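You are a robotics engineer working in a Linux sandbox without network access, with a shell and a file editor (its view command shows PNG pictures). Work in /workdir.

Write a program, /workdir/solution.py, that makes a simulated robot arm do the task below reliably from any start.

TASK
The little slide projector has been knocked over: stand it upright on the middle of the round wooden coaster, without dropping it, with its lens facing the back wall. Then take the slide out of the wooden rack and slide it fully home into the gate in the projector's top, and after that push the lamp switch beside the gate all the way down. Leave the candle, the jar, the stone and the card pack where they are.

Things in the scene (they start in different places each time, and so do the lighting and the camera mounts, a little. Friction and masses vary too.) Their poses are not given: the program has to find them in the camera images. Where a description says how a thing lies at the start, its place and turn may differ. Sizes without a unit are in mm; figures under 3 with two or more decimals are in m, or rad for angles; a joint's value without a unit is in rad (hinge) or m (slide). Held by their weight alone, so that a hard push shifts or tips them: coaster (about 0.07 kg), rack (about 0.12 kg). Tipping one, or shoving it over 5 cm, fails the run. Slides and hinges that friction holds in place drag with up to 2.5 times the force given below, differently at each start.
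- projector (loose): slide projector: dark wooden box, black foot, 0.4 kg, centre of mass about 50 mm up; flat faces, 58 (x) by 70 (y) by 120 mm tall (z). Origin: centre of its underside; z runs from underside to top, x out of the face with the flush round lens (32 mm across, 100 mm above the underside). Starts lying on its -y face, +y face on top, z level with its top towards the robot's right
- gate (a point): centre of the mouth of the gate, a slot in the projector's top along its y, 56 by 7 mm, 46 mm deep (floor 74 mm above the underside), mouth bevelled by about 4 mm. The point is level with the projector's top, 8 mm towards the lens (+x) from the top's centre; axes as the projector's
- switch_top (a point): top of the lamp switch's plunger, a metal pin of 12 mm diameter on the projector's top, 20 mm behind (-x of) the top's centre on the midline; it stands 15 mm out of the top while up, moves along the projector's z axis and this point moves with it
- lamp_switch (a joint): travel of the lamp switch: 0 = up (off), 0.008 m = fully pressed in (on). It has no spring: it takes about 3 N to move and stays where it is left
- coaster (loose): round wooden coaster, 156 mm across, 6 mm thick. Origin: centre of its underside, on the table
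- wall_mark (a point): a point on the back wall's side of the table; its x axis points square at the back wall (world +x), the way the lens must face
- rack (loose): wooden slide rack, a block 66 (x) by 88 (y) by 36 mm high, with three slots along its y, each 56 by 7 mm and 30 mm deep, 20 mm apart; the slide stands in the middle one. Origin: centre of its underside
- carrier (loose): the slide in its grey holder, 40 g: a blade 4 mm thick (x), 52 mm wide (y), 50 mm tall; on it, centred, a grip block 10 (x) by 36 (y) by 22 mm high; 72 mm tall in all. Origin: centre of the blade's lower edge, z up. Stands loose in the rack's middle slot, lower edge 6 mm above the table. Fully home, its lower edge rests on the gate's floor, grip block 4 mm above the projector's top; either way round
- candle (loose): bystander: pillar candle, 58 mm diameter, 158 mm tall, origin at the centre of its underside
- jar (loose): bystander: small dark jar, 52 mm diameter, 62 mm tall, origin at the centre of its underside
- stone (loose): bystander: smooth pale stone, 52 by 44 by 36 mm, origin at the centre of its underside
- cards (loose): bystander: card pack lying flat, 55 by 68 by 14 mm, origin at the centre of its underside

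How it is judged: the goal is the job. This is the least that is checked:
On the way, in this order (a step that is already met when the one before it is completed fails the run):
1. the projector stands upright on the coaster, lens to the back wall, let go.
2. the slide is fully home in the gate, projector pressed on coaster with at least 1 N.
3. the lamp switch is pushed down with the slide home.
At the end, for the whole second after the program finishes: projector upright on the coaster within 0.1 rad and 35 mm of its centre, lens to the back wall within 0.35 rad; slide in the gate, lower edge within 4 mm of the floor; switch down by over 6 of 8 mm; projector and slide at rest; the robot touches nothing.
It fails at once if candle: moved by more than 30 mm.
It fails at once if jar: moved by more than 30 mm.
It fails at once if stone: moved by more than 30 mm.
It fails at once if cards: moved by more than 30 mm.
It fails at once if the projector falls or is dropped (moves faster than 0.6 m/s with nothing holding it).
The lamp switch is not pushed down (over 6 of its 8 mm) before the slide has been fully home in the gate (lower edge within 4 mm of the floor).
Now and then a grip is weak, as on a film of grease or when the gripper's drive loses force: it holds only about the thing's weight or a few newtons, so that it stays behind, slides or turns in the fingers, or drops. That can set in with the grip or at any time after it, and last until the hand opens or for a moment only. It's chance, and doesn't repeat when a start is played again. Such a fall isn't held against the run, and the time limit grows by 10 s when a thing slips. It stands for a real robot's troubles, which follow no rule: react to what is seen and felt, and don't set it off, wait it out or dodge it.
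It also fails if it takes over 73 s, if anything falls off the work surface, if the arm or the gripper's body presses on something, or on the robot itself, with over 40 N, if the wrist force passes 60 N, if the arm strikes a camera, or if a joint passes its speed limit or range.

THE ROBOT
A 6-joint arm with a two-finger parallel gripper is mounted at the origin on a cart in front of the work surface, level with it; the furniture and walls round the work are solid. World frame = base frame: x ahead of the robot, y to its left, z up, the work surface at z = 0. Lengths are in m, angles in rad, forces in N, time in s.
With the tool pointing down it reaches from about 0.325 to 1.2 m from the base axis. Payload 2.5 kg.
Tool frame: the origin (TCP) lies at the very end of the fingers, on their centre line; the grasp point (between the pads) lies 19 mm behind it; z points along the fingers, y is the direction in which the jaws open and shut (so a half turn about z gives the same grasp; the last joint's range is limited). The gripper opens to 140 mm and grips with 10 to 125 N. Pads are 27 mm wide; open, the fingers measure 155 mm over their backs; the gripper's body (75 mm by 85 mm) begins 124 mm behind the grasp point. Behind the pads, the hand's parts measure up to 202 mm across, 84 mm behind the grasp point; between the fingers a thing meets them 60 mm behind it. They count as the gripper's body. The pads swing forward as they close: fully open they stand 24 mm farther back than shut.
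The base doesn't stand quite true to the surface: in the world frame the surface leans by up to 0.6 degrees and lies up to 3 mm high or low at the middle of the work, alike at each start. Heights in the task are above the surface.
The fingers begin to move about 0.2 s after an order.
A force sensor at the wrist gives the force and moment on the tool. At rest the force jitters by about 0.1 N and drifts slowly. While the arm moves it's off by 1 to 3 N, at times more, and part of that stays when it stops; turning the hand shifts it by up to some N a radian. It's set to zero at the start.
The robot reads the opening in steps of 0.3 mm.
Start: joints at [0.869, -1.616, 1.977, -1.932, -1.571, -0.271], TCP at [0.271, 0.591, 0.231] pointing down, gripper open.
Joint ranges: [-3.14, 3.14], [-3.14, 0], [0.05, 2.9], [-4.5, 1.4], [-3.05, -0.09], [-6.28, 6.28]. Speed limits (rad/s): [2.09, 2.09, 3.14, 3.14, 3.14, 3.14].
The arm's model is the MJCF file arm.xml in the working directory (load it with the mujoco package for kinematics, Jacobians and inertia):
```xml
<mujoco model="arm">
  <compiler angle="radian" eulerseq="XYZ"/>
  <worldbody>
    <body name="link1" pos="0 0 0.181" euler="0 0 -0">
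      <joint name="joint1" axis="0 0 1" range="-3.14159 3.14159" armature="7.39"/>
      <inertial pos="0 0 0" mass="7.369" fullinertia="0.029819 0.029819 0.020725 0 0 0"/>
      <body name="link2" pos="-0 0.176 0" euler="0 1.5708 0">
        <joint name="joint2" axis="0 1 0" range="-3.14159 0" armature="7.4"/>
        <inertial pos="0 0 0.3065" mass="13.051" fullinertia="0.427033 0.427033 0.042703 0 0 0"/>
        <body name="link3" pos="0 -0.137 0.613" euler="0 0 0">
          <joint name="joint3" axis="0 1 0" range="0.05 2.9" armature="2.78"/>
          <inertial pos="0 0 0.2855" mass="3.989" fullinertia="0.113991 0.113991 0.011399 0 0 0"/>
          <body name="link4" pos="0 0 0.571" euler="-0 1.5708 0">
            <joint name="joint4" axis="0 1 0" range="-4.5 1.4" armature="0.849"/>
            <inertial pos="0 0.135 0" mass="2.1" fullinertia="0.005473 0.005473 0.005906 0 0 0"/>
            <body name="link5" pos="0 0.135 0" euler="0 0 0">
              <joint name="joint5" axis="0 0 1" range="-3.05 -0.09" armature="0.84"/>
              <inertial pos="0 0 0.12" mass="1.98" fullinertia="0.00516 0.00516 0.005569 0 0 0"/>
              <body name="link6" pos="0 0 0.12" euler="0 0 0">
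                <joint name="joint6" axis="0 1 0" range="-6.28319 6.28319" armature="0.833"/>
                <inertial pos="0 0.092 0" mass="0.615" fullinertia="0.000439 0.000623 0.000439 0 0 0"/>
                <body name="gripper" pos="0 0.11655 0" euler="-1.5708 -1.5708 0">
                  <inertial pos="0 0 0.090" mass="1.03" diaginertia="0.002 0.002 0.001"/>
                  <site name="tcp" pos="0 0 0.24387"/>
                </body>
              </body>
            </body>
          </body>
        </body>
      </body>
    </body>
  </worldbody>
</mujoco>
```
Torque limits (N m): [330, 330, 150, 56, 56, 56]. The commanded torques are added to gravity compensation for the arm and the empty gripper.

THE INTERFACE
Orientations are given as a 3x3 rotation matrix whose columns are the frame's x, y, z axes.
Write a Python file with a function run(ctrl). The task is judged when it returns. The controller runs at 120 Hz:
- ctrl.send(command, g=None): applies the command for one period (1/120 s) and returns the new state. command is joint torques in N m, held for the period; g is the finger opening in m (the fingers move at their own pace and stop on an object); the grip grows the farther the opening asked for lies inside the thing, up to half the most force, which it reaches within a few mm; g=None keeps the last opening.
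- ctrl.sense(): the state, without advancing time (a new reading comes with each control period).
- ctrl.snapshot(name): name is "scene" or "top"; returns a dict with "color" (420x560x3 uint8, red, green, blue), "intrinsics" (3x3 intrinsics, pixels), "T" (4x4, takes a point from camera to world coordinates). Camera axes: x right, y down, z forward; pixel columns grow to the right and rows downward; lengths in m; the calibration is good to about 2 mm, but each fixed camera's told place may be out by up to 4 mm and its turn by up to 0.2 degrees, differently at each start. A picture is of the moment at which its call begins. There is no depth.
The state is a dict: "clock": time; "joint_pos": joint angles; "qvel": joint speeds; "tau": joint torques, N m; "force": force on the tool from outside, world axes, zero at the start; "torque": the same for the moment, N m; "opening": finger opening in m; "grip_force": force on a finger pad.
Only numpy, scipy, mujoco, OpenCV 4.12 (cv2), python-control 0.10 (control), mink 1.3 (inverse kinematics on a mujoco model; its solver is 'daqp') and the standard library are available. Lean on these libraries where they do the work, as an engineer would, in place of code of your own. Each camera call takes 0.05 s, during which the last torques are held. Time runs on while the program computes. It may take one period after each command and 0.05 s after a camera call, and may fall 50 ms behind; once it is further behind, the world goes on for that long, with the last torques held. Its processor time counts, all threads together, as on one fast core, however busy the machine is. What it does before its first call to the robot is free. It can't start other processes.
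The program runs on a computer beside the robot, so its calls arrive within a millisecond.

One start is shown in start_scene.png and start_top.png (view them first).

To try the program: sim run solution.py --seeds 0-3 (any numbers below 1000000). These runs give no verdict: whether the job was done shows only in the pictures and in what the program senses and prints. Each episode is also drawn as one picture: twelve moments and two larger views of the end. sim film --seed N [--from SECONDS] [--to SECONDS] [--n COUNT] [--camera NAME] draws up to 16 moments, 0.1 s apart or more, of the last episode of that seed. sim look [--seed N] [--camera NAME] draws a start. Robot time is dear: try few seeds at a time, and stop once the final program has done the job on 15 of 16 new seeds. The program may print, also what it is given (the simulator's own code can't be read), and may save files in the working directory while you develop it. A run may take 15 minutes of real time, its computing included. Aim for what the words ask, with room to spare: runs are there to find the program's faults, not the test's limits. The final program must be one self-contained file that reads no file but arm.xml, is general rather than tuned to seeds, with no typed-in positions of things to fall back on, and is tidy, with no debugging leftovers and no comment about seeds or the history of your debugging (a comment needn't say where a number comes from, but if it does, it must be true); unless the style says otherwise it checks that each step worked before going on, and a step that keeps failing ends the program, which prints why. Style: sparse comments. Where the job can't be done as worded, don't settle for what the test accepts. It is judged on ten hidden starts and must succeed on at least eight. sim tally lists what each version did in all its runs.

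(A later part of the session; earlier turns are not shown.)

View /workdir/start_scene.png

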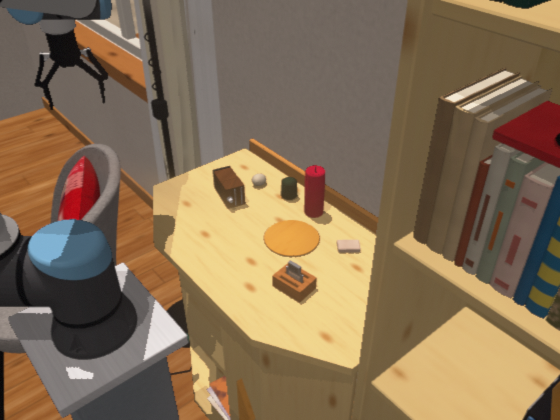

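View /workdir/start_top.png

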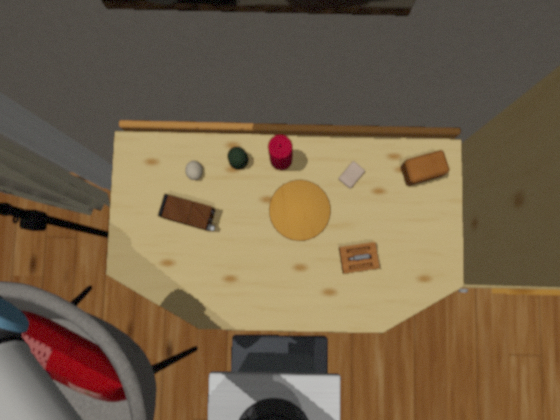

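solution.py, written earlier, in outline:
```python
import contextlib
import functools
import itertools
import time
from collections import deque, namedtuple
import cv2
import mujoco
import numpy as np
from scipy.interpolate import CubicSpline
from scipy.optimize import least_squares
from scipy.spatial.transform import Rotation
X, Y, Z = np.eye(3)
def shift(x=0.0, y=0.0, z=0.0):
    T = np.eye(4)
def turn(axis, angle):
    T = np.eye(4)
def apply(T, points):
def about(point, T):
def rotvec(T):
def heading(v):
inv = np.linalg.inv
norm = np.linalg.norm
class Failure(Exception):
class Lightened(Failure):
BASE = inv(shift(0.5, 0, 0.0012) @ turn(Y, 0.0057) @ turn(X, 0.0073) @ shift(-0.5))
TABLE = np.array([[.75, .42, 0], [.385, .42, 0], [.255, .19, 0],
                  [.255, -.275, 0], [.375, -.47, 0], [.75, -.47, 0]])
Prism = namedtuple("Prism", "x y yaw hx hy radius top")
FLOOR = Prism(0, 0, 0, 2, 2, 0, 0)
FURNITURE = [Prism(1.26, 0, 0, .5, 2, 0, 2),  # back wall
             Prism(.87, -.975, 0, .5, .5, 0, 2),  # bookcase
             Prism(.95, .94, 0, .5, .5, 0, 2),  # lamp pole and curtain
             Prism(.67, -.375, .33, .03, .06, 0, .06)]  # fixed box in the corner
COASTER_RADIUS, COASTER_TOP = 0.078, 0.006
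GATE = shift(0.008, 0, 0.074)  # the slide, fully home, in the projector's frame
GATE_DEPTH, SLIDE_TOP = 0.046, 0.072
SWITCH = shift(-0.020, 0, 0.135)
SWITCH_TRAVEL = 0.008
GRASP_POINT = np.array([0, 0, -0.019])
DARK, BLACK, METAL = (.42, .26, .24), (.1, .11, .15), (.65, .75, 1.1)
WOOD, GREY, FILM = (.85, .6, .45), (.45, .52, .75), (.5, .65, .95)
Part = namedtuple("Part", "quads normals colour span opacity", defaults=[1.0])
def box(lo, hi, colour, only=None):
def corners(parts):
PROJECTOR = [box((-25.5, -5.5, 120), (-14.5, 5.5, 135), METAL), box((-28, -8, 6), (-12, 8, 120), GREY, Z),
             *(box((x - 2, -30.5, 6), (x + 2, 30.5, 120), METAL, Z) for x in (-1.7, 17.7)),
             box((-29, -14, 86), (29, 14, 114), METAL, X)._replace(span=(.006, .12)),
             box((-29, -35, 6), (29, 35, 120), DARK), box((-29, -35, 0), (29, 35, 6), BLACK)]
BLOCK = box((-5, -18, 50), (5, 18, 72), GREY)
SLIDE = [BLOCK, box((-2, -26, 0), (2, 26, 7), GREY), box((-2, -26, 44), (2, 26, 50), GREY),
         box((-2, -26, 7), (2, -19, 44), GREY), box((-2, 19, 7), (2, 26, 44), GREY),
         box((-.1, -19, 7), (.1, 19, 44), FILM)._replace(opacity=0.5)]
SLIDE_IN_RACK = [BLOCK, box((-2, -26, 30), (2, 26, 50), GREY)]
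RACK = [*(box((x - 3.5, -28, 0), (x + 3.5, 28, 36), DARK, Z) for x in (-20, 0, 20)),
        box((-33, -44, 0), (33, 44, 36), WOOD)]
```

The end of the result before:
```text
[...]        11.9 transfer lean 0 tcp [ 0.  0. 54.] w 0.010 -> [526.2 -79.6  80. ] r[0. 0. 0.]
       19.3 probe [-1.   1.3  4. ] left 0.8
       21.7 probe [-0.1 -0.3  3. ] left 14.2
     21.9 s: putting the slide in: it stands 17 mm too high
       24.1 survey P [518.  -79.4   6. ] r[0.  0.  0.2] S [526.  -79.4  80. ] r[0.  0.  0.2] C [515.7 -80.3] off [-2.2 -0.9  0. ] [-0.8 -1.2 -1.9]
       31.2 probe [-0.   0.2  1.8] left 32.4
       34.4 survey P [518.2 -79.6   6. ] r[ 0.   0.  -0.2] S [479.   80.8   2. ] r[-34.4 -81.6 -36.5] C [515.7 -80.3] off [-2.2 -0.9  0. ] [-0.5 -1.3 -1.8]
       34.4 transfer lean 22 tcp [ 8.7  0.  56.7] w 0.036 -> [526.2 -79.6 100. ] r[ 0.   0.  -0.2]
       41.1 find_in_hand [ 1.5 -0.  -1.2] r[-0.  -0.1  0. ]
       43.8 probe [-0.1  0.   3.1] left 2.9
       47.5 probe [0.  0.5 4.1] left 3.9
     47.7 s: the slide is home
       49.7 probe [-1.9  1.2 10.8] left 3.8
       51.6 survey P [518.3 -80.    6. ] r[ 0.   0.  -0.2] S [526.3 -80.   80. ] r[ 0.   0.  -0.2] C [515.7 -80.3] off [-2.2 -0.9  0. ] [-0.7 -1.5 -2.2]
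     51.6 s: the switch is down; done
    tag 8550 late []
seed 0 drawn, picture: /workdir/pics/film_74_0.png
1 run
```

```bash
cd /workdir; cat > chk.py <<'E'
# change between first and last top picture around bystanders, coaster and rack
import sys,pickle
from solution import *
np.set_printoptions(precision=1,suppress=True,linewidth=200)
for t in sys.argv[1:]:
    L,EV=pickle.load(open('runs/%s.pkl'%t,'rb'));tops=[i for i,e in enumerate(EV) if e[1]=='top'];R=[]
    for i in (tops[0],tops[-1]):
        top=View(EV[i][2],(0,0,0),1.15,lambda:0);side=View(EV[i+1][2],(0,0,0),.8,lambda:0)
        c=find_coaster(top);rack,_=find_rack(top,spot_rack(top) if not R else R[0][1][:3,3]+.03*Z);tk=top.outline(apply(rack,np.r_[RACK_HULL,SLIDE_HULL]),3)
        P=find_projector(top,side,c,tk);b=find_bystanders(top,tk|top.outline(apply(P,corners(PROJECTOR)),6));R.append((c,rack,np.array([p[:2] for p in b]),P))
    print(t,'coaster',norm(R[0][0]-R[1][0])*1e3//.1/10,'rack %.1f'%(norm((R[0][1]-R[1][1])[:2,3])*1e3),'by',np.array([norm(R[1][2]-p,axis=1).min() for p in R[0][2]])*1e3,'proj-coaster',(R[1][3][:2,3]-R[1][0])*1e3)
E
for s in 106 116 119 129 134; do sim run dev.py --seeds $s | grep -v "probe None"; done | tee o.txt | cut -c1-150; python chk.py $(grep -o "tag [0-9]*" o.txt | cut -c5-)
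```

```text
seed 106: ran (38.68 s)
  peaks (forces smoothed over 0.04 s; joint_speed as a share of its limit): {'wrist_N': 12.58, 'joint_speed': 0.74}
  printed:
       0.6 survey P [608.  281.4  35. ] r[90.  -0.8 -0.8] S [ 551.7 -369.9    6. ] r[0.  0.  6.7] C [607.6 -47. ] off [0. 0. 0.] [-1.9 -3.4 -5. ]
       0.7 transfer lean 70 tcp [  0.  -17.9  73.5] w 0.058 -> [607.6 -47.    6. ] r[ 0.  0. 30.]
       8.3 find_in_hand [-0.  -0.4 -7.8] r[ 0.4  0.  -0. ]
       9.6 probe [0.1 0.1 2.5] left 25.5
       13.1 survey P [607.6 -47.1   6. ] r[ 0.  0. 30.] S [ 553.5 -368.5    6. ] r[0.  0.  6.7] C [612.  -45.4] off [1.8 1.5 0. ] [-1.8 -2.6 -4. ]
       13.2 transfer lean 0 tcp [ 0.  0. 63.] w 0.058 -> [612.  -45.4   6. ] r[0. 0. 0.]
       18.1 find_in_hand [-0.   3.4 -1.7] r[ 2.3  0.  -0. ]
       19.6 probe [-0.4 -0.1  2.8] left 20.4
       22.3 survey P [612.3 -46.3   6. ] r[0. 0. 0.] S [ 554.  -368.5    6. ] r[0.  0.  6.7] C [612.5 -45.4] off [2.3 1.5 0. ] [-1.2 -2.7 -3.8]
     22.3 s: the projector stands on the coaster
       22.3 transfer lean 0 tcp [ 0.  0. 54.] w 0.010 -> [620.3 -46.3  80. ] r[0. 0. 0.]
       27.5 find_in_hand [-0.   0.1 -0.2] r[3. 0. 0.]
       30.1 probe [-0.   0.3  2.5] left 3.3
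       33.0 probe [-0.  -0.1  3. ] left 3.9
     33.3 s: the slide is home
       35.1 probe [-2.2  0.6 11. ] left 3.8
       37.1 survey P [612.3 -46.4   6. ] r[ 0.   0.  -0.1] S [620.3 -46.5  80. ] r[ 0.   0.  -0.1] C [612.5 -45.4] off [2.3 1.5 0. ] [-1.9 -2.7 -4.3]
     37.1 s: the switch is down; done
    tag 6849 late []
seed 106 drawn, picture: /workdir/pics/film_75_106.png
1 run
seed 116: ran (38.9 s)
  peaks (forces smoothed over 0.04 s; joint_speed as a share of its limit): {'wrist_N': 13.89, 'joint_speed': 0.74}
  printed:
       0.7 survey P [442.2 353.7  35. ] r[86.1 30.7 30.7] S [ 427.5 -273.8    6. ] r[ 0.   0.  -6.9] C [569.4 -84.2] off [0. 0. 0.] [ 1.4 -0.6  0.5]
       0.8 transfer lean 62 tcp [  0.  -16.8  71.1] w 0.058 -> [569.4 -84.2   6. ] r[ 0.  0. 30.]
       8.5 find_in_hand [-0.   1.2  1.2] r[-0.3  0.  -0. ]
       10.2 probe [-0.1  0.3  2.2] left 19.4
       13.4 survey P [569.4 -84.3   6. ] r[ 0.  0. 30.] S [ 429.2 -275.8    6. ] r[ 0.   0.  -6.9] C [571.1 -86.3] off [ 1.7 -2.1  0. ] [ 1.9 -1.6 -0.
       13.5 transfer lean 0 tcp [ 0.  0. 63.] w 0.058 -> [571.1 -86.3   6. ] r[0. 0. 0.]
       18.4 find_in_hand [-0.   2.2 -1.1] r[1.8 0.  0. ]
       19.9 probe [ 0.3 -0.2  2.7] left 20.3
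       22.5 survey P [571.4 -86.1   6. ] r[0. 0. 0.] S [ 428.9 -275.8    6. ] r[ 0.   0.  -6.9] C [570.8 -86.3] off [ 1.4 -2.1  0. ] [ 1.5 -1.1  0.1]
     22.5 s: the projector stands on the coaster
       22.5 transfer lean 0 tcp [ 0.  0. 54.] w 0.010 -> [579.4 -86.1  80. ] r[0. 0. 0.]
       27.6 find_in_hand [-0.  -0.2 -0.9] r[-0.3  0.   0. ]
       30.1 probe [-0.2  0.1  2.4] left 3.3
       33.1 probe [0.1 0.5 3.8] left 3.9
     33.4 s: the slide is home
       35.3 probe [-2.3  1.1 12.1] left 3.7
       37.3 survey P [571.7 -86.4   6. ] r[ 0.   0.  -0.2] S [579.7 -86.4  80. ] r[ 0.   0.  -0.2] C [570.8 -86.3] off [ 1.4 -2.1  0. ] [ 1.3 -1.3 -0.
     37.3 s: the switch is down; done
    tag 1728 late []
seed 116 drawn, picture: /workdir/pics/film_76_116.png
1 run
seed 119: ran (28.72 s)
  peaks (forces smoothed over 0.04 s; joint_speed as a share of its limit): {'wrist_N': 12.76, 'joint_speed': 0.72}
  printed:
       0.7 survey P [605.1 359.1  35. ] r[ 89.5 -11.1 -11.1] S [ 464.1 -369.4    6. ] r[  0.    0.  -22.6] C [574.9 -91.9] off [0. 0. 0.] [2.5 0.3 2.5
       0.7 transfer lean 45 tcp [  0.  -13.4  66.6] w 0.058 -> [574.9 -91.9   6. ] r[0. 0. 0.]
       7.7 find_in_hand [-0.   2.3  5. ] r[-0.4 -0.  -0. ]
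       9.4 probe [-0.   0.2  2.3] left 18.0
       12.0 survey P [575. -92.   6.] r[0. 0. 0.] S [ 462.8 -373.4    6. ] r[  0.    0.  -22.6] C [573.6 -95.8] off [-1.3 -4.   0. ] [ 1.4 -0.6  0.7]
     12.0 s: the projector stands on the coaster
       12.1 transfer lean 0 tcp [ 0.  0. 54.] w 0.010 -> [583. -92.  80.] r[0. 0. 0.]
       17.2 find_in_hand [-0.   0.4 -0.2] r[-0.2 -0.  -0. ]
       22.9 probe [0.2 0.3 3.5] left 3.8
     23.2 s: the slide is home
       25.1 probe [-2.7  1.3 11.3] left 3.8
       27.1 survey P [575.1 -92.2   6. ] r[ 0.   0.  -0.3] S [583.1 -92.2  80. ] r[ 0.   0.  -0.3] C [576.1 -98.5] off [-1.3 -4.   0. ] [ 1.2 -0.6  0.
     27.1 s: the switch is down; done
    tag 9636 late []
seed 119 drawn, picture: /workdir/pics/film_77_119.png
1 run
seed 129: ran (29.83 s)
  peaks (forces smoothed over 0.04 s; joint_speed as a share of its limit): {'wrist_N': 12.98, 'joint_speed': 0.71}
  printed:
       0.6 survey P [541.7 277.9  35. ] r[86.7 28.3 28.3] S [ 389.8 -220.     6. ] r[ 0.   0.  -8.7] C [ 559.9 -128.8] off [0. 0. 0.] [0.  0.1 0.1]
       0.6 transfer lean 70 tcp [  0.  -17.9  48.5] w 0.058 -> [ 559.9 -128.8    6. ] r[0. 0. 0.]
       8.2 find_in_hand [-0.   3.3  0.9] r[2. 0. 0.]
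       9.9 probe [-0.1  0.2  2.2] left 19.3
       12.9 survey P [ 560.  -128.9    6. ] r[0. 0. 0.] S [ 390.8 -219.2    6. ] r[ 0.   0.  -8.7] C [ 563.6 -133.1] off [1.  0.7 0. ] [ 0.3 -0.1  0.2
     12.9 s: the projector stands on the coaster
       12.9 transfer lean 0 tcp [ 0.  0. 54.] w 0.010 -> [ 568.  -128.9   80. ] r[0. 0. 0.]
       18.3 find_in_hand [0.  0.2 1.8] r[-0.7  0.   0. ]
       20.9 probe [-0.   0.3  2.3] left 3.3
       23.9 probe [0.3 0.1 3.7] left 3.9
     24.1 s: the slide is home
       26.1 probe [-1.7  0.9 10.7] left 3.8
       28.2 survey P [ 560.3 -129.1    6. ] r[ 0.  0. -0.] S [ 568.3 -129.1   80. ] r[ 0.  0. -0.] C [ 563.5 -130.6] off [1.  0.7 0. ] [ 0.1 -0.2 -0.1
     28.2 s: the switch is down; done
    tag 2413 late []
seed 129 drawn, picture: /workdir/pics/film_78_129.png
1 run
seed 134: ran (26.52 s)
  peaks (forces smoothed over 0.04 s; joint_speed as a share of its limit): {'wrist_N': 12.34, 'joint_speed': 0.66}
  printed:
       0.6 survey P [598.7 151.2  35. ] r[89.9  5.   5. ] S [ 534.9 -221.9    6. ] r[0.  0.  7.1] C [469.2  -4. ] off [0. 0. 0.] [ 2.8 -1.3  1.1]
       0.6 transfer lean 70 tcp [  0.  -17.9  73.5] w 0.058 -> [469.2  -4.    6. ] r[0. 0. 0.]
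       7.7 find_in_hand [ 0.  -7.1 -6.6] r[-0.4  0.  -0. ]
       8.8 probe [-0.5  0.1  3.1] left 27.4
       11.1 survey P [469.5  -4.1   6. ] r[0. 0. 0.] S [ 535.4 -216.4    6. ] r[0.  0.  7.2] C [469.7   1.5] off [0.5 5.5 0. ] [1.1 1.9 2.9]
     11.1 s: the projector stands on the coaster
       11.1 transfer lean 0 tcp [ 0.  0. 54.] w 0.010 -> [477.5  -4.1  80. ] r[0. 0. 0.]
       15.5 find_in_hand [ 0.  -3.3  1.4] r[ 0.9  0.  -0. ]
       18.0 probe [-0.1  0.2  2.2] left 3.3
       20.9 probe [-0.1  0.1  3. ] left 3.9
     21.2 s: the slide is home
       23.2 probe [-1.9  0.7 10.8] left 3.8
       24.9 survey P [469.7  -4.2   6. ] r[0. 0. 0.] S [477.7  -4.2  80. ] r[0. 0. 0.] C [469.7   1.5] off [0.5 5.5 0. ] [0.8 1.9 2.6]
     24.9 s: the switch is down; done
    tag 4782 late []
seed 134 drawn, picture: /workdir/pics/film_79_134.png
1 run
6849 coaster 2.5 rack 0.3 by [0.  3.5 0.5 7.4] proj-coaster [-0.2 -1. ]
1728 coaster 0.0 rack 0.1 by [2.4 0.  4.9 0. ] proj-coaster [ 0.9 -0.1]
9636 coaster 3.6 rack 0.1 by [0.  5.1 6.5 0.5] proj-coaster [-1.1  6.3]
2413 coaster 3.5 rack 0.1 by [0.  2.5 0.6 6.4] proj-coaster [-3.3  1.5]
4782 coaster 0.0 rack 0.1 by [3.4 0.  6.4 0.4] proj-coaster [-0.  -5.7]
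```

```bash
cd /workdir; cat > df.py <<'E'
import sys,pickle,cv2,numpy as np
r=[]
for t in sys.argv[1:]:
    L,EV=pickle.load(open('runs/%s.pkl'%t,'rb'));T=[e[2]['color'][120:250,110:470,::-1] for e in EV if e[1]=='top']
    r.append(np.hstack([T[0],T[-1],np.clip(128+3*(T[-1].astype(int)-T[0]),0,255).astype('uint8')]))
cv2.imwrite('pics/e.png',cv2.resize(np.vstack(r),None,fx=1.7,fy=1.7,interpolation=cv2.INTER_CUBIC))
E
python df.py 6849 1728 9636 2413 4782
```

View /workdir/pics/e.png

```bash
cd /workdir; wc solution.py; awk 'length>120{print FILENAME": "FNR}' solution.py; python -m pyflakes solution.py; cat src/d_task.py
```

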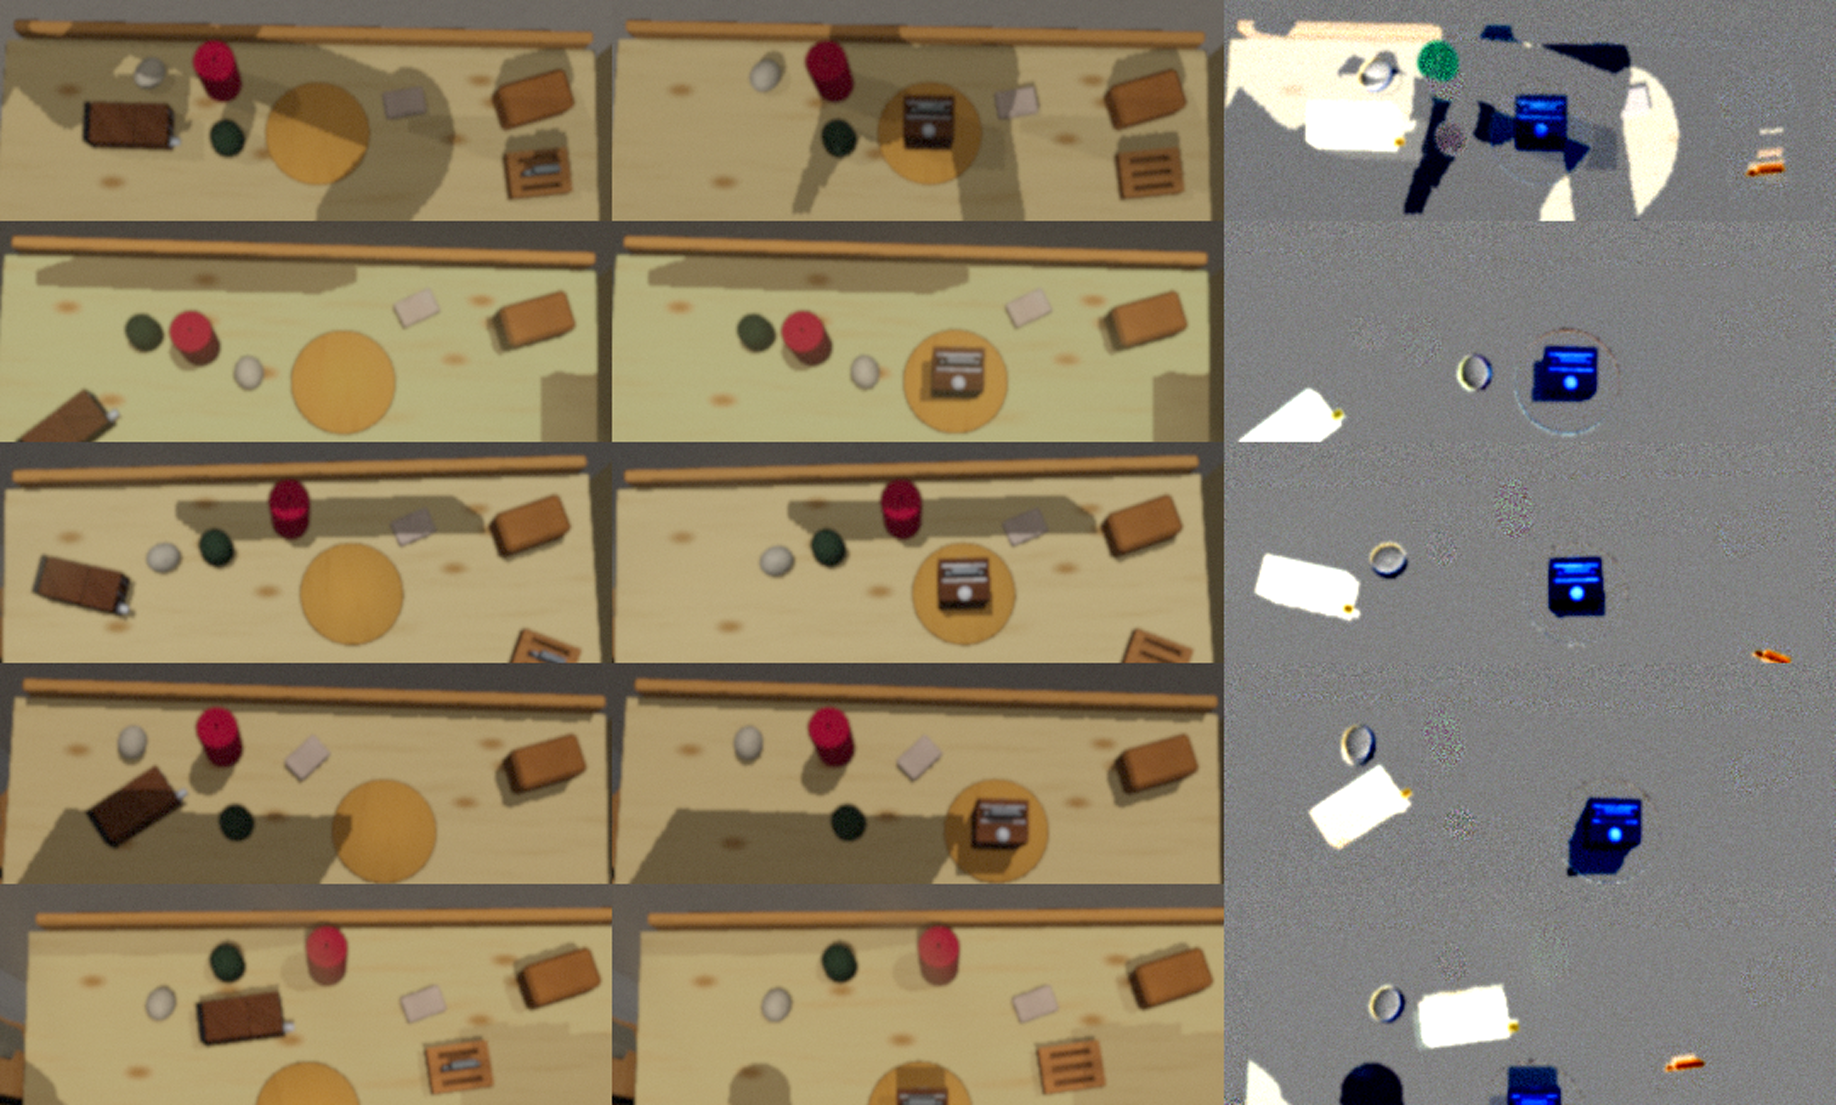

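```text
 1305  7250 60294 solution.py
solution.py: 214
solution.py: 966
solution.py: 1251
# ---------------------------------------------------------------- the job

PARK = tool_at((.29, .21, .24), X, 0)  # leaves both cameras a free view of the table
BLUR = {"top": 1.15, "scene": 0.8}
PROJECTOR_GRASPS = projector_grasps()
SPOTS = np.array(list(itertools.product(np.arange(.36, .66, .05), np.arange(-.3, .31, .06))))


def room(spot, prisms):
    """How far a spot on the table is from the nearest prism or from the table's edge."""
    edge = cv2.pointPolygonTest(np.float32(TABLE[:, :2]), (float(spot[0]), float(spot[1])), True) - .02
    return min(edge, gaps(np.array([[*spot[:2], -1]]), np.zeros(1), prisms).min())


class Job:
    def __init__(self, ctrl, kin):
        self.ctrl = ctrl
        self.arm = Arm(ctrl, kin)
        self.planner = Planner(self.arm)
        self.offset = {"top": np.zeros(3), "scene": np.zeros(3)}
        self.surveyed = {}
        self.bystanders = self.rack = self.slide = self.projector = self.coaster = None
        self.proud = None  # how far above home the slide's top was last felt
        self.pressed = False

    def say(self, text):
        print(f"{self.arm.state['clock']:5.1f} s: {text}")

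    # -------- seeing

    def view(self, name, earlier=None):
        self.arm.wait(0.1)
        shot = self.ctrl.snapshot(name)
        self.arm.wait(2 * DT)
        view = View(shot, self.offset[name], BLUR[name], self.arm.tick, earlier)
        hand = hand_spheres(self.arm.opening)
        view.hide(apply(self.arm.pose, hand[:, :3]), hand[:, 3])
        view.hide(self.arm.kin.links(self.arm.q), Kinematics.LINKS[:, 4])
        return view

    def survey(self, left_at=None, known=()):
        """Find everything. If the projector was just left at a pose that is exact along the `known`
        directions, use that to correct the top camera's calibration."""
        self.surveyed = {name: self.view(name) for name in BLUR}
        top, side = self.surveyed.values()
        self.coaster = find_coaster(top)
        self.rack, self.slide = find_rack(top, spot_rack(top) if self.rack is None else self.rack[:3, 3] + .03 * Z)
        taken = top.outline(apply(self.rack, RACK_HULL), 2)
        self.projector = find_projector(top, side, self.coaster, taken)
        if self.bystanders is None:
            taken |= top.outline(apply(self.projector, corners(PROJECTOR)), 3)
            self.bystanders = find_bystanders(top, taken | top.outline(apply(self.rack, SLIDE_HULL), 3))
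        if self.slide is None:
            taken = np.any([top.outline(prism_corners(p._replace(hx=p.hx + p.radius, hy=p.hy + p.radius)))
                            for p in self.bystanders] + [top.hidden], axis=0)
            self.slide = find_loose_slide(top, side, self.projector, self.rack, self.coaster, taken,
                                          self.proud is None or self.proud > -.002)
        if left_at is not None:
            error = apply(left_at, PROJECTOR_CENTRE) - apply(self.projector, PROJECTOR_CENTRE)
            if norm(rotvec(left_at @ inv(self.projector))) < .06 and norm(error) < .014:
                error = sum(axis * (axis @ error) for axis in known) * (1, 1, 0)
                self.offset["top"] += error
                self.coaster = self.coaster + error[:2]
                self.rack, self.slide, self.projector = (shift(*error) @ T for T in (self.rack, self.slide, self.projector))
                self.projector = slid(self.projector, (0, 0, np.degrees(rotvec(left_at @ inv(self.projector))[2])))
        self.offset["scene"] -= side.align([(PROJECTOR, self.projector)])[:3, 3]

    def look(self, *calibration):
        self.travel(PARK, self.obstacles())
        self.survey(*calibration)

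    def obstacles(self, without=None):
        things = {"projector": [footprint(self.projector, PROJECTOR_HULL),
                                footprint(self.projector, corners(PROJECTOR[:1]))],
                  "slide": [footprint(self.slide, SLIDE_HULL)], "rack": [footprint(self.rack, RACK_HULL)]}
        things.pop(without, None)
        coaster = Prism(*self.coaster, 0, 0, 0, COASTER_RADIUS, COASTER_TOP)
        return [FLOOR, coaster, *FURNITURE, *self.bystanders, *itertools.chain(*things.values())]

    def standing(self):
        return (self.projector[2, 2] > .99 and abs(heading(self.projector[:3, 0])) < .12
                and norm(self.projector[:2, 3] - self.coaster) < .015)

    def in_gate(self):
        return norm((self.projector @ GATE - self.slide)[:3, 3]) < .005

    # -------- handling

    def travel(self, goal, obstacles, load=None, pace=1.0, alarm=lambda: False):
        for path in self.planner.route(goal, obstacles, load):
            self.arm.follow(path, pace, alarm)

    def stops(self, attitudes, hull, near, obstacles):
        """Poses in which to put a thing down for a new grasp, on the coaster first if it is free."""
        radius = norm(np.ptp(hull, axis=0)) / 2
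        for spot in [self.coaster, *sorted(SPOTS, key=lambda p: norm(p - near[:2]))]:
            if room(spot, obstacles[2:] if spot is self.coaster else obstacles[1:]) > radius:
                for attitude, yaw in itertools.product(attitudes, (0, 30, -30, 60, -60, 90, -90, 135, -135, 180)):
                    yield shift(*spot, support(spot, self.coaster)) @ turn(Z, np.radians(yaw)) @ attitude

    def pick(self, pose, grasp):
        """Shut the fingers on a thing; returns the grasp as it is made, and the force on the empty hand."""
        arm = self.arm
        tool = pose @ grasp.pose
        arm.jaws = grasp.opening
        self.travel(shift(z=.03) @ tool, self.obstacles())
        tool = nearest_flip(tool, arm.pose)
        arm.move(tool, 0.6)
        empty = arm.weigh()
        arm.set_jaws(0)
        if self.dropped(grasp) or arm.opening > grasp.width + .005:
            raise Failure("the fingers missed it")
        return grasp._replace(pose=inv(pose) @ tool), empty

    def dropped(self, grasp):
        return self.arm.opening < grasp.width - .007 and Failure("it slipped out of the fingers")

    def check_grasp(self, parts, origin, grasp, most_shift, most_turn):
        """The grasp as the cameras see it, if that is clearly not the one that was made; else None."""
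        views = []
        for name in ["scene"] if parts is SLIDE else BLUR:
            views.append(self.view(name, self.surveyed[name]))
            views[-1].set_backdrop(self.surveyed[name], apply(origin, corners(parts)))
        seen = find_in_hand(views, parts, self.arm.pose, grasp.pose, (-12, 0, 12) if parts is SLIDE else (0,))
        if self.dropped(grasp):
            raise self.dropped(grasp)
        change = grasp.pose @ inv(seen)
        if norm(change[:3, 3]) < most_shift and norm(rotvec(change)) < most_turn:
            return None
        without, with_it = views[-1].misfits([(parts, self.arm.pose @ inv(seen))])
        if parts is SLIDE and with_it > .52 * without:
            raise Failure("cannot make out how it sits in the fingers")
        self.say("it has shifted in the fingers")
        return grasp._replace(pose=seen)

    def let_go(self):
        """After trouble: put down whatever is still held, and draw back."""
        arm = self.arm
        arm.wait(0.2)
        obstacles = self.obstacles("projector" if arm.opening > .045 else "slide")
        if arm.holding and arm.opening <= .045:  # the slide goes to the open table, leaning so that it falls flat
            spot = max(SPOTS, key=lambda p: min(room(p, obstacles[1:]), .13) - .1 * norm(p - arm.pose[:2, 3]))
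            reach = np.array(list(itertools.product((-.06, 0, .06), (0,), (0, .06))))
            tool = nearest_flip(about([*spot, .1], turn(X, -.5)) @ tool_at([*spot, .1], Y, 0), arm.pose)
            with contextlib.suppress(Failure):
                self.travel(tool, obstacles, reach, .8)
        if arm.holding:
            hand = hand_spheres(arm.opening)
            below = next(d for d in np.arange(0, 1, .002)
                         if gaps(placed(shift(z=-d) @ arm.pose, hand), hand[:, 3], obstacles).min() < .008)
            arm.probe(arm.pose[2, 3] - below, .035, 2.5, arm.weigh())
            arm.set_jaws(min(arm.opening + .03, .14))
        arm.rise(max(.01, .17 - arm.pose[2, 3]))

    def retry(self, what, done, attempt, tries):
        trouble = False
        for left in range(tries, -1, -1):
            try:
                if trouble:
                    self.let_go()
                    self.look()
                trouble = False
                if done():
                    return
                if left:
                    attempt()
            except Failure as why:
                self.say(f"{what}: {why}")
                trouble = True
        raise Failure(f"{what} keeps failing")

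    # -------- the projector

    def confirm_held(self, grasp):
        """The weight is missing: if the projector rests on the table, rising draws the fingers off it."""
        self.say("the hand does not feel the projector's weight")
        if not self.dropped(grasp):
            self.arm.rise(.06, .7)
            self.arm.wait(.2)
        if self.dropped(grasp):
            raise Failure("it stayed behind")

    def carry_projector(self, grasp, pose, obstacles):
        load = apply(inv(grasp.pose), surface_points(PROJECTOR_HULL, 5))
        recent = deque([self.arm.force[2]] * 24, 24)
        limit = recent[0] + 3

        def alarm():
            recent.append(self.arm.state["force"][2])
            if np.mean(recent) > limit:
                return Lightened()
            return self.dropped(grasp)

        try:
            self.travel(pose @ grasp.pose, obstacles, load, .6, alarm)
        except Lightened:
            self.confirm_held(grasp)
            self.travel(pose @ grasp.pose, obstacles, load, .6, lambda: self.dropped(grasp))

    def move_projector(self):
        arm, start, obstacles = self.arm, self.projector, self.obstacles("projector")
        attitudes = [UPRIGHT]
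        if start[2, 2] < .9:
            attitudes.append(resting(turn(Z, -np.pi / 2 - heading(start[:3, 2])) @ start, PROJECTOR_HULL))
        grasp, target = self.planner.transfer(start, [shift(*self.coaster, COASTER_TOP)], PROJECTOR_GRASPS,
                                              self.stops(attitudes, PROJECTOR_HULL, start[:3, 3], obstacles), obstacles)
        grasp, empty = self.pick(start, grasp)
        arm.rise(max(.03, .11 - arm.pose[2, 3] + .019 * arm.pose[2, 2]), .7)  # clear even if it swings down
        if empty[2] - arm.weigh()[2] < 2:
            self.confirm_held(grasp)
        shifted = False
        for _ in range(3):
            self.carry_projector(grasp, shift(z=.032) @ target, obstacles)
            seen = self.check_grasp(PROJECTOR, start, grasp, .018, .11)
            if not seen:
                break
            grasp, shifted = seen, True
            if self.planner.crowding(target @ grasp.pose, [grasp.release], obstacles) == np.inf:
                raise Failure("it turned too far in the fingers")
        rest, calm = (target @ grasp.pose)[2, 3], arm.weigh()
        if arm.probe(rest + .011, .05, 3, calm) is None and arm.probe(rest - .02, .015, 3, calm) is None:
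            raise Failure("it did not touch down")
        left_at = arm.pose @ inv(grasp.pose)
        left_at[2, 3] = target[2, 3]
        arm.set_jaws(grasp.release)
        self.projector = left_at
        # The pads fix its place along the jaws, the table along what was vertical when it was picked up.
        known = [arm.pose[:3, 1]] + ([] if shifted else [left_at[:3, :3] @ start[2, :3]])
        self.look(left_at, known)

    # -------- the slide

    def move_slide(self):
        arm, start, obstacles, flat = self.arm, self.slide, self.obstacles("slide"), self.slide[2, 2] < .5
        clear = shift(z=.02 * flat)  # a grasp across the block cannot go all the way in
        goals = sorted((clear @ self.projector @ GATE @ half for half in (UPRIGHT, FLIP)),
                       key=lambda T: norm(rotvec(T @ inv(start))))
        stops = self.stops([FLAT], SLIDE_HULL, start[:3, 3], obstacles) if flat else ()
        grasp, target = self.planner.transfer(start, goals[:1 + flat], slide_grasps(flat), stops, obstacles)
        grasp, _ = self.pick(start, grasp)
        self.proud = None
        arm.rise(.02 if flat else .048, .7)
        if self.dropped(grasp):
            raise Failure("it stayed behind")
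        if target[2, 2] > .5:
            self.insert(start, grasp, inv(clear) @ target, obstacles)
        else:
            self.carry_slide(grasp, shift(z=.02) @ target, obstacles)
            arm.probe((target @ grasp.pose)[2, 3], .025, 3, arm.weigh())
            arm.set_jaws(grasp.release)
            self.slide = target
            self.look()

    def pull_slide(self, pose):
        """Take a jammed slide out of the gate and lay it on the table, for a fresh grasp."""
        self.slide, self.proud = pose, None
        grasp = slide_grasps(flat=False)[0]
        self.pick(pose, grasp._replace(opening=grasp.release))
        self.arm.rise(GATE_DEPTH, .5)
        self.let_go()
        self.look()

    def drag_slide(self):
        """Pull the fallen slide into the open with a fingertip."""
        arm, obstacles = self.arm, self.obstacles("slide")
        centre = apply(self.slide, SLIDE_CENTRE)

        def merit(move):
            rooms = [room(centre + s * move, obstacles[1:]) for s in np.linspace(0, 1, 7)]
            return min(rooms[-1], .11) - .15 * norm(move) - 3 * (rooms[0] - min(rooms))

        move = max((length * turn(Z, a)[:3, 0] for length in (.05, .08, .12, .16)
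                    for a in np.radians(np.arange(0, 360, 15))), key=merit)
        tools = [tool_at([*apply(self.slide, np.array([0, 0, z]))[:2], .022], turn(Z, yaw)[:3, 1], lean)
                 for z in (.034, .022, .012) for lean in (0, 15, -15, 30, -30) for yaw in np.radians((90, 0, 45, 135))]
        costs = [max(self.planner.crowding(shift(*s * move) @ tool, [0.0], obstacles) for s in (0, .5, 1))
                 + .01 * i for i, tool in enumerate(tools)]
        if min(costs) == np.inf:
            raise Failure("it lies out of the fingers' reach")
        tool = tools[np.argmin(costs)]
        arm.jaws = 0
        self.travel(shift(z=.012) @ tool, obstacles)
        arm.probe(0, .03, 2, arm.weigh())
        arm.rub(move, 5)
        arm.rise(.04)
        self.slide = shift(*move) @ self.slide
        self.look()

    def carry_slide(self, grasp, pose, obstacles):
        load = apply(inv(grasp.pose), surface_points(SLIDE_HULL, 4))
        self.travel(pose @ grasp.pose, obstacles, load, .8, lambda: self.dropped(grasp))

    def aim(self, start, grasp, home, obstacles):
        """Bring the slide above the gate; returns the grasp, corrected if the slide has shifted."""
        for _ in range(3):
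            self.carry_slide(grasp, shift(z=GATE_DEPTH + .028) @ home, obstacles)
            seen = self.check_grasp(SLIDE, start, grasp, .004, .07)
            if not seen:
                break
            grasp = seen
        return grasp

    def insert(self, start, grasp, home, obstacles):
        arm, across, along = self.arm, home[:3, 0], home[:3, 1]
        grasp = self.aim(start, grasp, home, obstacles)
        nudge, search = np.zeros(3), iter((.003, -.003, .006, -.006))
        for attempt in range(6):
            tool = shift(*nudge) @ home @ grasp.pose
            floor = tool[2, 3]
            arm.move(shift(z=GATE_DEPTH + .004) @ tool, .7, lambda: self.dropped(grasp))
            calm = arm.weigh()
            felt = arm.probe(floor + GATE_DEPTH - .008, .015, 4, calm)
            if felt is None:
                break
            self.say("the slide caught on the gate's rim")
            arm.rise(floor + GATE_DEPTH + (.004 if attempt else .028) - arm.pose[2, 3])
            if not attempt:
                grasp = self.aim(start, grasp, home, obstacles)
            if abs(felt @ across) > .3 * felt[2]:
                nudge += .002 * np.sign(felt @ across) * across
            elif attempt:
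                nudge += (next(search, 0) - nudge @ along) * along
        else:
            raise Failure("it will not enter the gate")
        hand = hand_spheres(grasp.width)
        short = .003 + GATE_DEPTH - (apply(grasp.pose, hand[:, :3])[:, 2] - hand[:, 3]).min()
        if arm.probe(floor + max(short, .004), .05, 5, calm) is None:
            arm.probe(floor + max(short, -.003), .012, 3, calm)
        arm.set_jaws(grasp.release)
        self.slide = home
        self.seat(shift(*nudge) @ home)

    def fingertip(self, pose, height):
        return nearest_flip(shift(z=height) @ pose @ tool_at((0, 0, 0), X, 0), self.arm.pose)

    def seat(self, home):
        """Press on the slide with shut fingers; the height at which they stop shows whether it is home."""
        arm, top = self.arm, home[2, 3] + SLIDE_TOP
        arm.rise(max(.005, top + .04 - arm.pose[2, 3]))
        arm.jaws = 0
        arm.move(self.fingertip(home, SLIDE_TOP + .04))
        arm.wait(.25)
        calm = arm.weigh()
        if arm.probe(top + .003, .04, 3, calm) is None:
            arm.probe(top - .004, .012, 4, calm)
        self.proud = arm.pose[2, 3] - top
        arm.rise(.014)
        if not self.seated():
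            raise Failure("it is not in the gate" if self.proud < 0 else f"it stands {self.proud * 1e3:.0f} mm too high")

    def seated(self):
        return self.proud is not None and abs(self.proud) < .002

    def load_slide(self):
        home = self.projector @ GATE
        if not self.standing():
            self.move_projector()
        elif self.slide[2, 2] < .5 and self.slide[2, 3] < .02 and \
                room(apply(self.slide, SLIDE_CENTRE), self.obstacles("slide")[1:]) < .055:
            self.drag_slide()
        elif not self.in_gate():
            self.move_slide()
        elif self.proud is not None:
            self.pull_slide(shift(z=max(0, self.proud - .003)) @ home)
        else:
            self.arm.jaws = 0
            self.travel(self.fingertip(home, SLIDE_TOP + .04), self.obstacles())
            self.seat(home)

    # -------- the switch

    def press_switch(self):
        arm, pin = self.arm, self.projector @ SWITCH
        arm.jaws = 0
        self.travel(self.fingertip(pin, .025), self.obstacles())
        arm.move(self.fingertip(pin, .004))
        felt = arm.probe(pin[2, 3] - SWITCH_TRAVEL - .004, .012, 14, arm.weigh())
        travel = pin[2, 3] - arm.pose[2, 3]
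        arm.rise(.04)
        if felt is None or travel < SWITCH_TRAVEL - .0015:
            raise Failure("the fingers missed it" if felt is None else f"it stopped after {travel * 1e3:.0f} mm")
        self.pressed = True

    def run(self):
        self.survey()
        self.retry("standing the projector up", self.standing, self.move_projector, 6)
        self.say("the projector stands on the coaster")
        self.retry("putting the slide in", self.seated, self.load_slide, 7)
        self.say("the slide is home")
        self.retry("pressing the switch", lambda: self.pressed, self.press_switch, 3)
        self.look()
        if not (self.standing() and self.in_gate()):
            raise Failure("the last look shows the projector or the slide out of place")
        self.say("the switch is down; done")


def run(ctrl):
    job = Job(ctrl, Kinematics())
    try:
        job.run()
    except Failure as why:
        job.say(f"giving up: {why}")
    job.arm.wait(0.3)
```

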